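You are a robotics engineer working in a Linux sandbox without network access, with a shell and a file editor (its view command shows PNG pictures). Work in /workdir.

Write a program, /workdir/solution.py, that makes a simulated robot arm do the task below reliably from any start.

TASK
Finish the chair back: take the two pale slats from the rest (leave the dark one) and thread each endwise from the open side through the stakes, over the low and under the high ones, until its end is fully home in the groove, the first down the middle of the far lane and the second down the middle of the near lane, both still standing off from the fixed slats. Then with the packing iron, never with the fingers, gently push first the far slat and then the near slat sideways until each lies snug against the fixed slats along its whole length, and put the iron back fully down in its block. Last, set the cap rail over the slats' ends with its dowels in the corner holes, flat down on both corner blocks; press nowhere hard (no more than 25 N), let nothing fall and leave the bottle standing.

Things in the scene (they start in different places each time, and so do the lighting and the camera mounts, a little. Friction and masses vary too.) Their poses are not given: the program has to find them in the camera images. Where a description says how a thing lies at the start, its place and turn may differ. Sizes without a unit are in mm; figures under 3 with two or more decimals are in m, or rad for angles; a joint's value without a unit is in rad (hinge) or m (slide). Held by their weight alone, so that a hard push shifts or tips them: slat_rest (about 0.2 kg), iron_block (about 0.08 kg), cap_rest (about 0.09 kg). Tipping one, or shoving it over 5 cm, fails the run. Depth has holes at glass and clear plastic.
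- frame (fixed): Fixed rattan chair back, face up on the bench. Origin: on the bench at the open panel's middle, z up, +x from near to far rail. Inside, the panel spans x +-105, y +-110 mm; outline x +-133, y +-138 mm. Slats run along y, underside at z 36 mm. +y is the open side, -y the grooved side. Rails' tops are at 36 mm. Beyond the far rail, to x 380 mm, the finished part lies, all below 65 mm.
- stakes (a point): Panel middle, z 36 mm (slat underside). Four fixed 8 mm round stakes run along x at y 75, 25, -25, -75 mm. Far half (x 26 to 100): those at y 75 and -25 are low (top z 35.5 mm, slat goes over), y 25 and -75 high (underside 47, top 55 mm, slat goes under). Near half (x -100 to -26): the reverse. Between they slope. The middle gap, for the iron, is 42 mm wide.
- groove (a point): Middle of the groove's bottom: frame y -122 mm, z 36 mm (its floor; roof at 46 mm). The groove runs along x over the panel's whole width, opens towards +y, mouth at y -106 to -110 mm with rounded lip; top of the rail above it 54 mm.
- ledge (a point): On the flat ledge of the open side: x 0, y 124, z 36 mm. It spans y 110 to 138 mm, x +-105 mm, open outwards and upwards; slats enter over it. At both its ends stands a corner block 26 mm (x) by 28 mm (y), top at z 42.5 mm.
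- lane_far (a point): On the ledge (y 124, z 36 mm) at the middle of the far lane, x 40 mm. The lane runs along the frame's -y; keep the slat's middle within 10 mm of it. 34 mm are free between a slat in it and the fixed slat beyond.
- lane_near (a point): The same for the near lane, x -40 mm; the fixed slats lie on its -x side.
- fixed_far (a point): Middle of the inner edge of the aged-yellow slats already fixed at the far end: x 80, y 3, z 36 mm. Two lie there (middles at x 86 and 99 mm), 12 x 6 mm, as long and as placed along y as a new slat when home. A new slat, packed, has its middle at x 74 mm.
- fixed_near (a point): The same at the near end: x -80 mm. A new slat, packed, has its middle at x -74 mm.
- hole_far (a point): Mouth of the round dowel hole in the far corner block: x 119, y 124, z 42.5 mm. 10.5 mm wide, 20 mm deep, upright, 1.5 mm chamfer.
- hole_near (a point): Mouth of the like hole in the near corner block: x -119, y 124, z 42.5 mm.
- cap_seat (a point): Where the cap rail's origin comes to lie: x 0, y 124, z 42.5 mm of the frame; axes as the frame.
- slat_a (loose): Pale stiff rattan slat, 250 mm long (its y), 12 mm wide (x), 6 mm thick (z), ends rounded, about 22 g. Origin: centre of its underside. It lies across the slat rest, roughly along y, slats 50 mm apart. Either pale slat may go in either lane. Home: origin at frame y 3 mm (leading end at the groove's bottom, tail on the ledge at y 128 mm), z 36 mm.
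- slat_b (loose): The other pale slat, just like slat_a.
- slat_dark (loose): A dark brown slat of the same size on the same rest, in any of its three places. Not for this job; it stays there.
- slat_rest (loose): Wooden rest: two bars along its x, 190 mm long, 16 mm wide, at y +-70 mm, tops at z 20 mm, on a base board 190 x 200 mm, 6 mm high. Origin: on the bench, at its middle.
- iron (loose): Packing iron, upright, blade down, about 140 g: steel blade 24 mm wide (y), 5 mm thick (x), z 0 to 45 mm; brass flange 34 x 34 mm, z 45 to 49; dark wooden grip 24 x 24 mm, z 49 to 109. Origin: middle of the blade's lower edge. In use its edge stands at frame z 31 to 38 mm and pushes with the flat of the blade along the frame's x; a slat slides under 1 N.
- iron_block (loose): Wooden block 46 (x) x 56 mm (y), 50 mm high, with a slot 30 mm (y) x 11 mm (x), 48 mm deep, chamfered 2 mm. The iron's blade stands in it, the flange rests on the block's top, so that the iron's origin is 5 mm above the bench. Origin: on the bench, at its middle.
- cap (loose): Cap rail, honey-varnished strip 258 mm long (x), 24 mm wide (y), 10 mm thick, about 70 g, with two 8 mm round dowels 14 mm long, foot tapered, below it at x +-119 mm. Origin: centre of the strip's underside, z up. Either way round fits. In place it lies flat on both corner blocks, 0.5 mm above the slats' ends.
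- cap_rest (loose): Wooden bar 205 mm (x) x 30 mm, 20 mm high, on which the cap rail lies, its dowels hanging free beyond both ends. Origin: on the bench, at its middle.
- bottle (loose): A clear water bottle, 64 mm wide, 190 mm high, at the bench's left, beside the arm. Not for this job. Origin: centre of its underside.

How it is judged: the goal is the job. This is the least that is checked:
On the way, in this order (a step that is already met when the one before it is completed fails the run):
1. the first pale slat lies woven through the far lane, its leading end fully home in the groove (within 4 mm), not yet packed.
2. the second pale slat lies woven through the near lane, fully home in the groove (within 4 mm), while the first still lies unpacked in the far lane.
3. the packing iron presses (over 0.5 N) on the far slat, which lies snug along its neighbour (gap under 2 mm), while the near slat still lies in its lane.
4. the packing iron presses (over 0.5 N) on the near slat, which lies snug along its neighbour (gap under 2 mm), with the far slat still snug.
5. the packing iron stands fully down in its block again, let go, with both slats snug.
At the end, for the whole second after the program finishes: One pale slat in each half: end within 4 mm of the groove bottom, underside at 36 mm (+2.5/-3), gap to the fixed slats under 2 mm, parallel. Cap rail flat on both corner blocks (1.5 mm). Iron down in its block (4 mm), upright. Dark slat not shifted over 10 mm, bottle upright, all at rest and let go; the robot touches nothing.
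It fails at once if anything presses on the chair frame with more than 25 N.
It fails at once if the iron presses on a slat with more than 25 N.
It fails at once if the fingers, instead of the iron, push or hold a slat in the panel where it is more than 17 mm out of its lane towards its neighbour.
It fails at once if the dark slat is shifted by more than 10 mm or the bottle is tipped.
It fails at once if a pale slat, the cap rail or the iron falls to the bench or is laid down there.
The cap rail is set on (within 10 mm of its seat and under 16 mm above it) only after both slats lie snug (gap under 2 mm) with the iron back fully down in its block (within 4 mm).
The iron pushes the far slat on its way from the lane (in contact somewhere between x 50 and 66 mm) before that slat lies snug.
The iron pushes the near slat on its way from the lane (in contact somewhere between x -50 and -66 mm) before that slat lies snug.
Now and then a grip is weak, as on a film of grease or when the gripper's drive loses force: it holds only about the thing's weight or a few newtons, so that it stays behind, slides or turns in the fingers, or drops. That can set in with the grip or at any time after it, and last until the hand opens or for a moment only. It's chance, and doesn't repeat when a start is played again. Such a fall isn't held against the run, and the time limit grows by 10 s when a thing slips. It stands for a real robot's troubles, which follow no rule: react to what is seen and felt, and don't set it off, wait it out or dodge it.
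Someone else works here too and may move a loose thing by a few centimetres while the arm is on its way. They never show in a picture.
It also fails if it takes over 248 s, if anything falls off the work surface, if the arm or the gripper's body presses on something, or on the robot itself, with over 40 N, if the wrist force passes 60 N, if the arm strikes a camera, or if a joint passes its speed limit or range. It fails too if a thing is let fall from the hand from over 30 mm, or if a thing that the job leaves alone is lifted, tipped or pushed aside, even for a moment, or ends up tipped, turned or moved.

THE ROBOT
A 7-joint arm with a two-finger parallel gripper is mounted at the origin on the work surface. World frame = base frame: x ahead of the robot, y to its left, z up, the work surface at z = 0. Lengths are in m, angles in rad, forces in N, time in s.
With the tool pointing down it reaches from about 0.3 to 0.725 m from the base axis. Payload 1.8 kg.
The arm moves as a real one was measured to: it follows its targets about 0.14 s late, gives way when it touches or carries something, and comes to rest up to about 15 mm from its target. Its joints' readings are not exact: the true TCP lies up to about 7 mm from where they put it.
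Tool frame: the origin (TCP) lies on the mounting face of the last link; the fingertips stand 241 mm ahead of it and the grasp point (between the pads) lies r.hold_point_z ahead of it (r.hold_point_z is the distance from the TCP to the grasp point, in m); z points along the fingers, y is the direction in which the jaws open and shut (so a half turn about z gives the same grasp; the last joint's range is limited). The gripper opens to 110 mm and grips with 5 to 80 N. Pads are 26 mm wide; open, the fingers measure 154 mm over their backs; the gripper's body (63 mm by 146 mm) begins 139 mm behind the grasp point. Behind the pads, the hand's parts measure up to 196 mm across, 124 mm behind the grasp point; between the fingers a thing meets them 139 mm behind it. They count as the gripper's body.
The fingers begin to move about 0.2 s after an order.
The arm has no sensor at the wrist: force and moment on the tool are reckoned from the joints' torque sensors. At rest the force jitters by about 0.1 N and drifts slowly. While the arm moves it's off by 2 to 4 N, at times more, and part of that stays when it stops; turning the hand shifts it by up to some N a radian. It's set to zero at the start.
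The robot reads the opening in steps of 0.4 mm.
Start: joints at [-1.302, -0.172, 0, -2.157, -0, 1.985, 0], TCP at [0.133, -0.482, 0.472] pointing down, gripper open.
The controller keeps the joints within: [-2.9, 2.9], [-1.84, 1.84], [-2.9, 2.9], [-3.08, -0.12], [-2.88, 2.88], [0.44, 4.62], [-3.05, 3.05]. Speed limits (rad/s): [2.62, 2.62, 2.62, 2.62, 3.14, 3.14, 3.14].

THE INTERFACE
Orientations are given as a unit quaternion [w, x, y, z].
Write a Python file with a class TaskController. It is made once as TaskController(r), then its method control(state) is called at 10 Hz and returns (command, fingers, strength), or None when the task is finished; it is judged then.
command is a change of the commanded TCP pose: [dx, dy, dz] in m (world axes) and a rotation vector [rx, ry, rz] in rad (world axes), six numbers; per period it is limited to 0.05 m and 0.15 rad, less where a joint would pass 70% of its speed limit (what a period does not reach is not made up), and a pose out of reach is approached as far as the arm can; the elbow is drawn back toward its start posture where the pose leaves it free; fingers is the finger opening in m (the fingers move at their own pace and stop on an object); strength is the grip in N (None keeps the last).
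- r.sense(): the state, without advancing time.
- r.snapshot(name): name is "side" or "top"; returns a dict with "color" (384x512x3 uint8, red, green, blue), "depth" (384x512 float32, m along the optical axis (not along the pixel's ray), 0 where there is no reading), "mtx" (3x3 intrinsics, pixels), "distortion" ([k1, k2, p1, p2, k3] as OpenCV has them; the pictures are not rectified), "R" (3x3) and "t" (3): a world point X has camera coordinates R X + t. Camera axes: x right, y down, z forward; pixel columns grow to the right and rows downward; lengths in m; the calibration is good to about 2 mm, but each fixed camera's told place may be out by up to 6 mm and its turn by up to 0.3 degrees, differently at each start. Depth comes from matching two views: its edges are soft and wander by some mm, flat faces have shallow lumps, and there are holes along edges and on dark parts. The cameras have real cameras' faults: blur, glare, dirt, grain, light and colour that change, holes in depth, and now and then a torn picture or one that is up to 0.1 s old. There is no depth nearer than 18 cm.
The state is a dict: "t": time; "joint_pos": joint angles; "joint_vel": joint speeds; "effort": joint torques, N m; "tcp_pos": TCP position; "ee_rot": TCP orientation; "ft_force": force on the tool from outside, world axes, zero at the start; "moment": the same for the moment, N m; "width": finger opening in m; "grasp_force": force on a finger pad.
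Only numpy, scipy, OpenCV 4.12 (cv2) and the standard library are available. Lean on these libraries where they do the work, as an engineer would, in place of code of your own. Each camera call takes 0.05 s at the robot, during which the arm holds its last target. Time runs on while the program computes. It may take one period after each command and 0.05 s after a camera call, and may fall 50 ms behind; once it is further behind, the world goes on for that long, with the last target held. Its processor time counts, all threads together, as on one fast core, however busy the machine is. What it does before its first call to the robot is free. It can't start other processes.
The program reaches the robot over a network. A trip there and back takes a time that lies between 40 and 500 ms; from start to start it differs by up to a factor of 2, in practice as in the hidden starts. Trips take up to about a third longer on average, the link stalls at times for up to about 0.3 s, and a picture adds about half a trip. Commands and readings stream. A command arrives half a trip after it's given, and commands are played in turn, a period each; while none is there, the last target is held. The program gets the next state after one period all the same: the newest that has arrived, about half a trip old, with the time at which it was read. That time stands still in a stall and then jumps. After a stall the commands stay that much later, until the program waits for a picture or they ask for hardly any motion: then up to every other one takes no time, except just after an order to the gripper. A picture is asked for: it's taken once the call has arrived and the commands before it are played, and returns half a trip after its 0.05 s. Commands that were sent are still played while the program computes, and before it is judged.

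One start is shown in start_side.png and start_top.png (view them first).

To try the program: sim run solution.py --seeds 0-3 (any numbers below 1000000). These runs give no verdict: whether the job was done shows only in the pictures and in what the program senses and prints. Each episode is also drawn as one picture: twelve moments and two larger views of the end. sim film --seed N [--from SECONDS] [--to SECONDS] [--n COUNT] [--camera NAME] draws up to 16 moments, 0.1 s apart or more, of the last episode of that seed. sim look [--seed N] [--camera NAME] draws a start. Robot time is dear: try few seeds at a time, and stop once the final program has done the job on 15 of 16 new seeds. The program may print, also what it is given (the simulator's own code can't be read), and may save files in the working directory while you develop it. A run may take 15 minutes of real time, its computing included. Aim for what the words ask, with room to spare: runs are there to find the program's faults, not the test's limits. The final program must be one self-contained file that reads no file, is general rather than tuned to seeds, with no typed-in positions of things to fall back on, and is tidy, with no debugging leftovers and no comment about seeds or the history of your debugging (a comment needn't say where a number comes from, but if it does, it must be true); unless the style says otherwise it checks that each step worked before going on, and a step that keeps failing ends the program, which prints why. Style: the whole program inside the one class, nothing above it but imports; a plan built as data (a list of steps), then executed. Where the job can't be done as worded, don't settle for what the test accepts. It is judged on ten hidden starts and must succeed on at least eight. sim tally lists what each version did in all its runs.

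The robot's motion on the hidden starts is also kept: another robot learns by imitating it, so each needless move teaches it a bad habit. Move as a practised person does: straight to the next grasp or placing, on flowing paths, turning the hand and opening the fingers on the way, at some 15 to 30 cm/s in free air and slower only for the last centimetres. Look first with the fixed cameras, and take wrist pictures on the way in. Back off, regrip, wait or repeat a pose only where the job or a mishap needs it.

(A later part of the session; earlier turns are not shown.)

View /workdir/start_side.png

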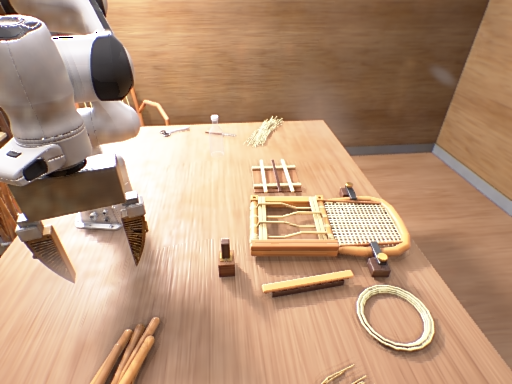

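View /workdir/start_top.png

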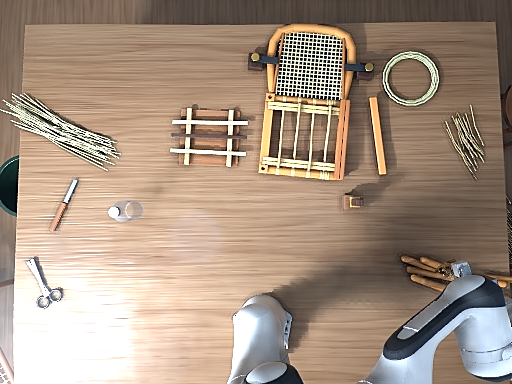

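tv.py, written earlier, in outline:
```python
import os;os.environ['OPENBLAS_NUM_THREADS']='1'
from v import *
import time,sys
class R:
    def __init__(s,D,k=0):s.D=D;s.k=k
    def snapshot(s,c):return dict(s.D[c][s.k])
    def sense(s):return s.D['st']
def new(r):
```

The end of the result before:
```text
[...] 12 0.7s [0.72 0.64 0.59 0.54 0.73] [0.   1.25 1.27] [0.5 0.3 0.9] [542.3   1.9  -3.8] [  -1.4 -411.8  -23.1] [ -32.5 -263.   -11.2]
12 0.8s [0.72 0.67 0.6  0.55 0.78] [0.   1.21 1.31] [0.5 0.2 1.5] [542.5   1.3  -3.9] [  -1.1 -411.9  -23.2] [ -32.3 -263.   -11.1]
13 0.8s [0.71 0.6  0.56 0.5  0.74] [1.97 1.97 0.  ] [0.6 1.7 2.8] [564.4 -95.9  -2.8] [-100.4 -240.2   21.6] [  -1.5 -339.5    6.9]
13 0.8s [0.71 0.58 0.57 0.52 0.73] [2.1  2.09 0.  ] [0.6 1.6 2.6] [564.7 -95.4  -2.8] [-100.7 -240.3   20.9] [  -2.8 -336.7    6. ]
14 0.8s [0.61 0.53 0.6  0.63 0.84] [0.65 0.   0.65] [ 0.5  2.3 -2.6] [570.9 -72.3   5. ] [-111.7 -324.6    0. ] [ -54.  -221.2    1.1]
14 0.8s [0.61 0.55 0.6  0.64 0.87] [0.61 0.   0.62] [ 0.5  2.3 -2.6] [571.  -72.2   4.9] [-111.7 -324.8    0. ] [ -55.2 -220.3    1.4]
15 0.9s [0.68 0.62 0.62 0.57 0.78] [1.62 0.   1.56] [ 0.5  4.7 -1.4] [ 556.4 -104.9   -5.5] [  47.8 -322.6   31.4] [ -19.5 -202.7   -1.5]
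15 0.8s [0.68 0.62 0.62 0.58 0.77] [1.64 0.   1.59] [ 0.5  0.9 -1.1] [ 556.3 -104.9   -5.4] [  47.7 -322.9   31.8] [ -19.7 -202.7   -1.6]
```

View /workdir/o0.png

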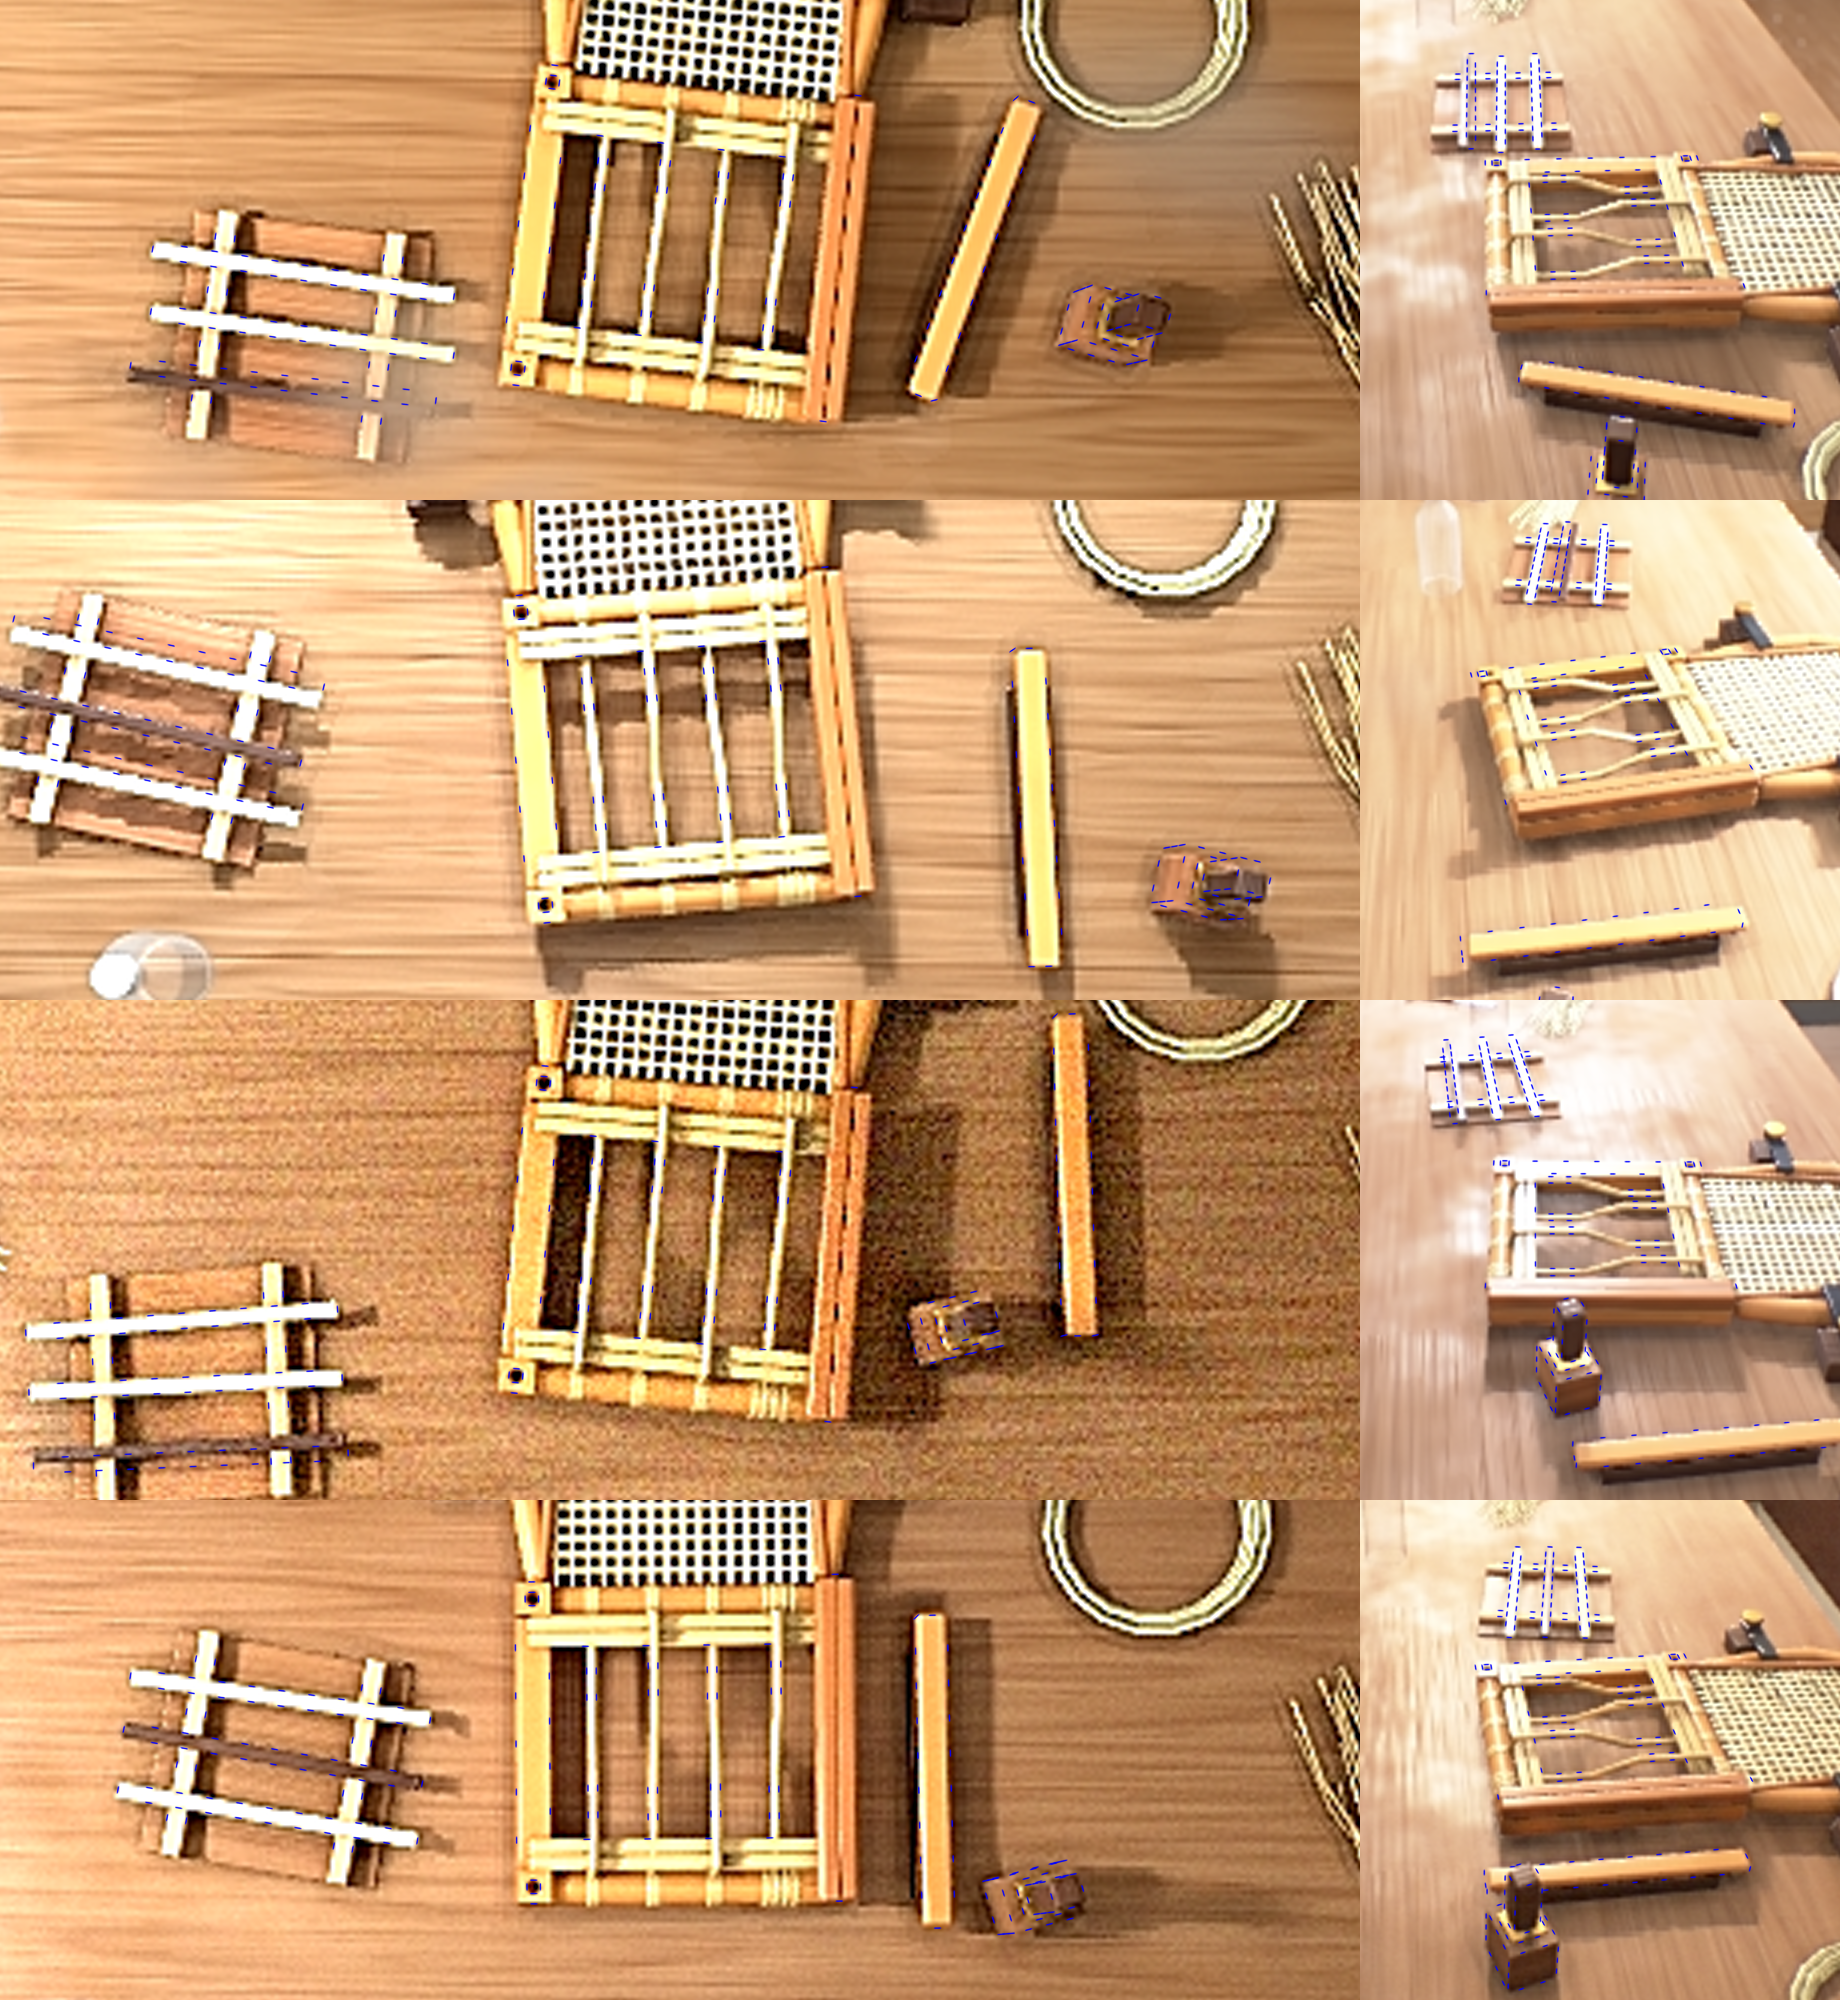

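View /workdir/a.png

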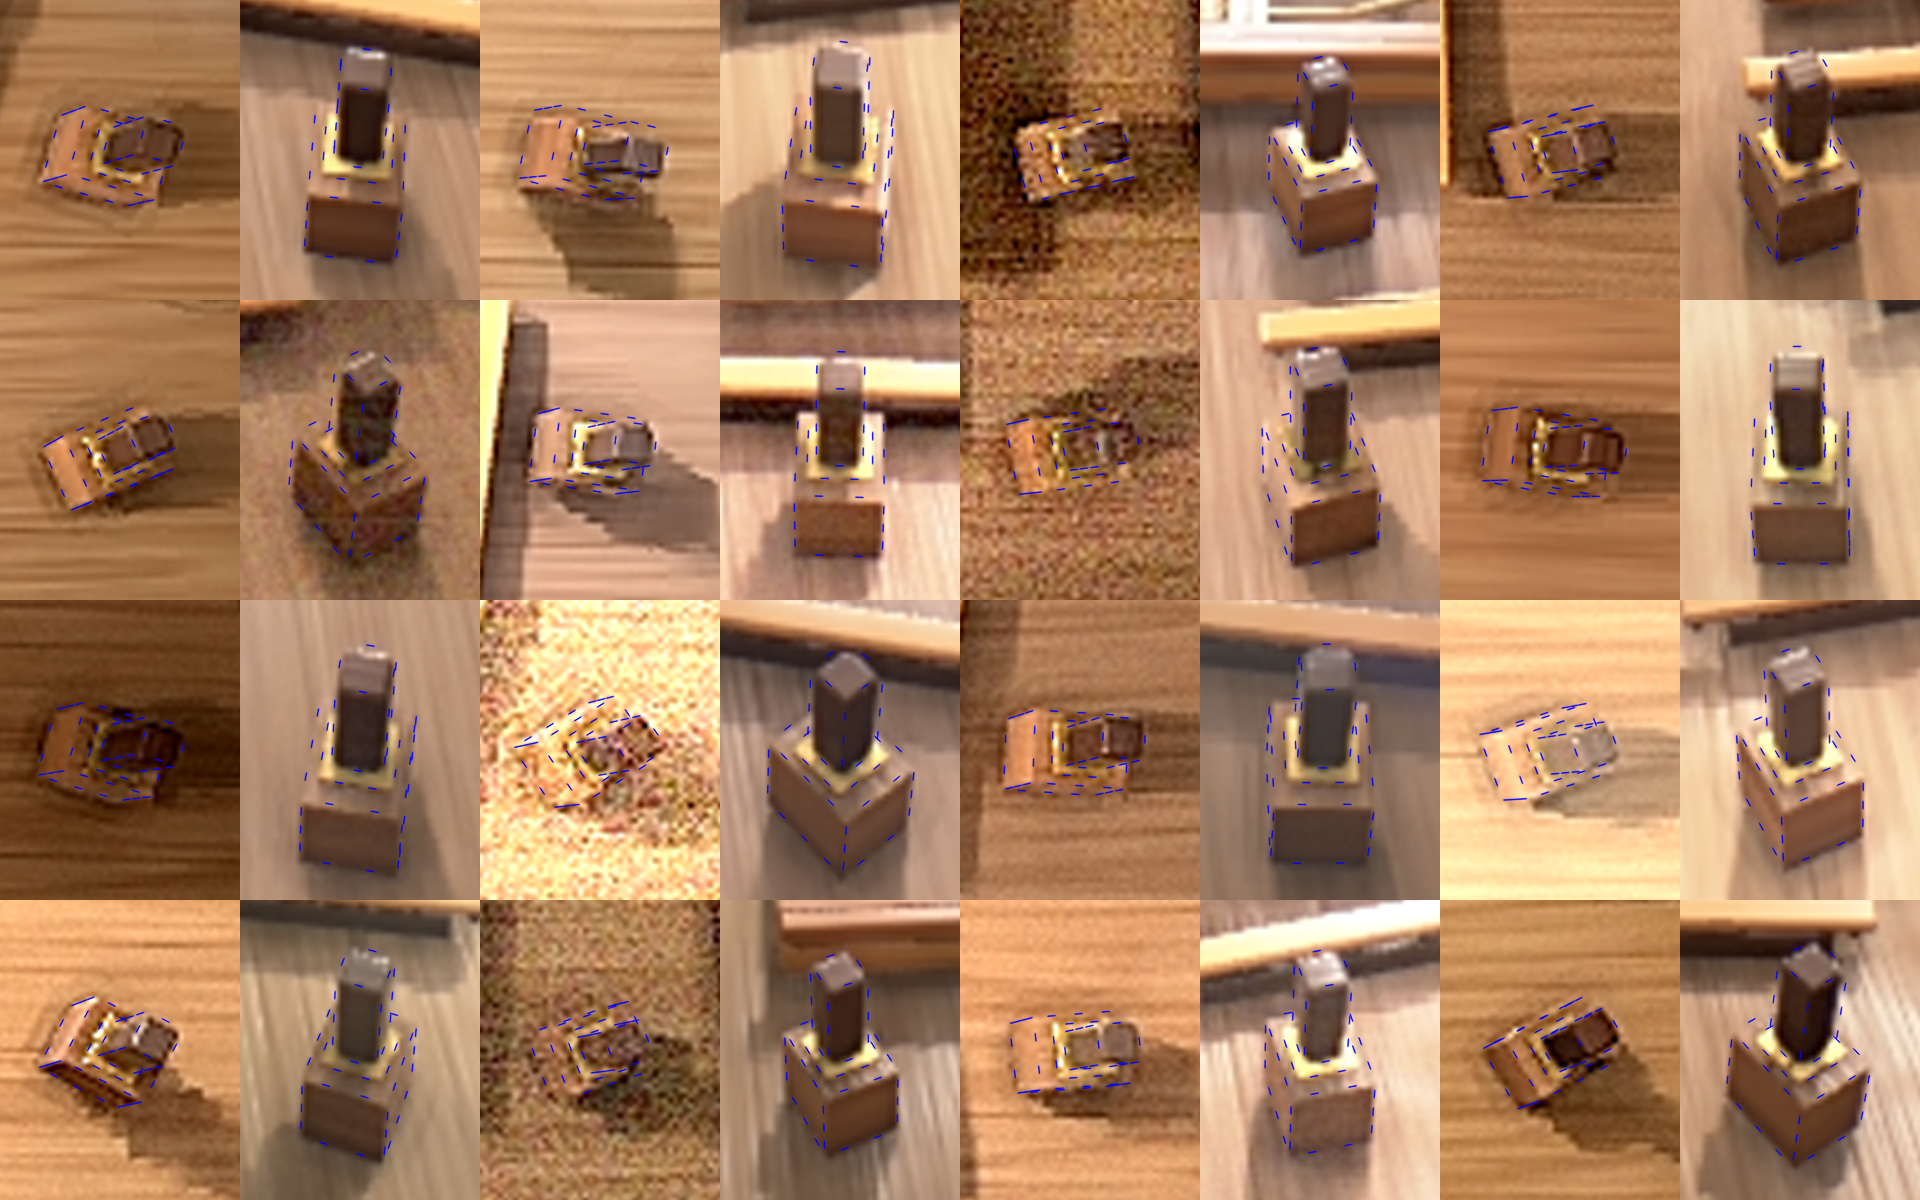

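```bash
cd /workdir; cat > tv2.py <<'E'
from tv import *
acc={c:0 for c in ('top','side')};out=[]
for i,D in enumerate(Ds):
    c=new(R(D,0));c.look();T0=dict(c.T);c.see_frame()
    print(i,*[c.between(T0[k],c.T[k])*1e3 for k in c.CAMERAS])
    y,x=np.mgrid[.15:-.15:-1/3000,-.15:.15:1/3000]
    X=c.apply(c.T['frame'],np.stack([x,y,x*0+.042],-1)[::3,::3])
    for cam in acc:
        im=c.colours(cam,c.project(cam,X)[0]);acc[cam]=acc[cam]+im/16
for cam in acc:
    im=cv2.warpAffine(np.clip(acc[cam][:,:,::-1],0,255).astype('u1'),np.array([[3.,0,0],[0,3,0]]),(900,900),flags=cv2.INTER_CUBIC)
    pts=c.edges('frame',cam,2)[4];v=c.views[cam];C=inv(c.T['frame'])@c.T[cam]
    for u,w,a,b in pts:
        n=cv2.undistortPoints(np.array([[[u-b,w+a]],[[u+b,w-a]]]),v['mtx'],v['distortion'])[:,0];d=np.c_[n,[1,1]]@C[:3,:3].T
        p=C[:3,3]+d*((.042-C[2,3])/d[:,2:]);q=(np.c_[p[:,0]+.15,.15-p[:,1]]*3000).round().astype(int)
        cv2.line(im,tuple(q[0]),tuple(q[1]),(255,0,0),1)
    out.append(im)
cv2.imwrite('a.png',np.hstack(out))
E
python3 tv2.py
```

View /workdir/a.png

```text
0 [-0.52 -0.31 -0.01  0.    0.08  0.93] [ 0.54  0.3  -0.01  0.06 -0.09 -1.22]
1 [-1.93 -1.3   0.11 -0.08  0.25  0.24] [ 1.99  1.3  -0.06  0.13 -0.15 -1.32]
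2 [ 0.36  2.05  0.01  0.11 -0.06 -0.1 ] [-0.33 -2.08 -0.02 -0.03 -0.13  0.28]
3 [ 0.71  0.86 -0.01  0.05 -0.1   0.82] [-0.74 -0.85 -0.02  0.07  0.05 -0.44]
4 [ 1.23  0.37  0.03  0.03 -0.18  0.28] [-1.28 -0.4  -0.03  0.03  0.01  0.38]
5 [-0.76 -0.49  0.07 -0.04  0.09  0.19] [ 0.76  0.5   0.02  0.05  0.   -0.6 ]
6 [-0.15  1.14  0.03  0.06  0.03 -0.73] [ 0.14 -1.17  0.01  0.03 -0.1   0.67]
7 [-0.17  1.35  0.04  0.06 -0.   -0.55] [ 0.16 -1.36  0.01 -0.   -0.06  0.48]
8 [-0.73  0.3   0.08  0.03  0.04 -0.95] [ 0.74 -0.26  0.01 -0.   -0.21  0.56]
9 [-1.79  0.77  0.04  0.05  0.22  0.66] [ 1.81 -0.8  -0.03  0.05 -0.08 -1.61]
10 [-0.51  2.87  0.05  0.14  0.04 -0.28] [ 0.55 -2.93 -0.02  0.02 -0.03  0.02]
11 [ 0.58  0.82  0.01  0.05 -0.11 -0.1 ] [-0.6  -0.82 -0.06  0.1  -0.05  0.42]
12 [-0.4  -0.03  0.07  0.02  0.02  0.64] [ 0.4   0.03 -0.05  0.08 -0.11 -0.85]
13 [ 0.91  0.17  0.01 -0.   -0.12 -0.13] [-0.94 -0.18  0.    0.03  0.02  0.63]
14 [-1.35 -2.85  0.02 -0.14  0.19 -0.03] [ 1.36  2.9  -0.06  0.15 -0.17 -0.64]
15 [-0.3   0.62  0.03  0.03  0.03  0.26] [ 0.32 -0.63  0.    0.02 -0.03 -0.42]
```

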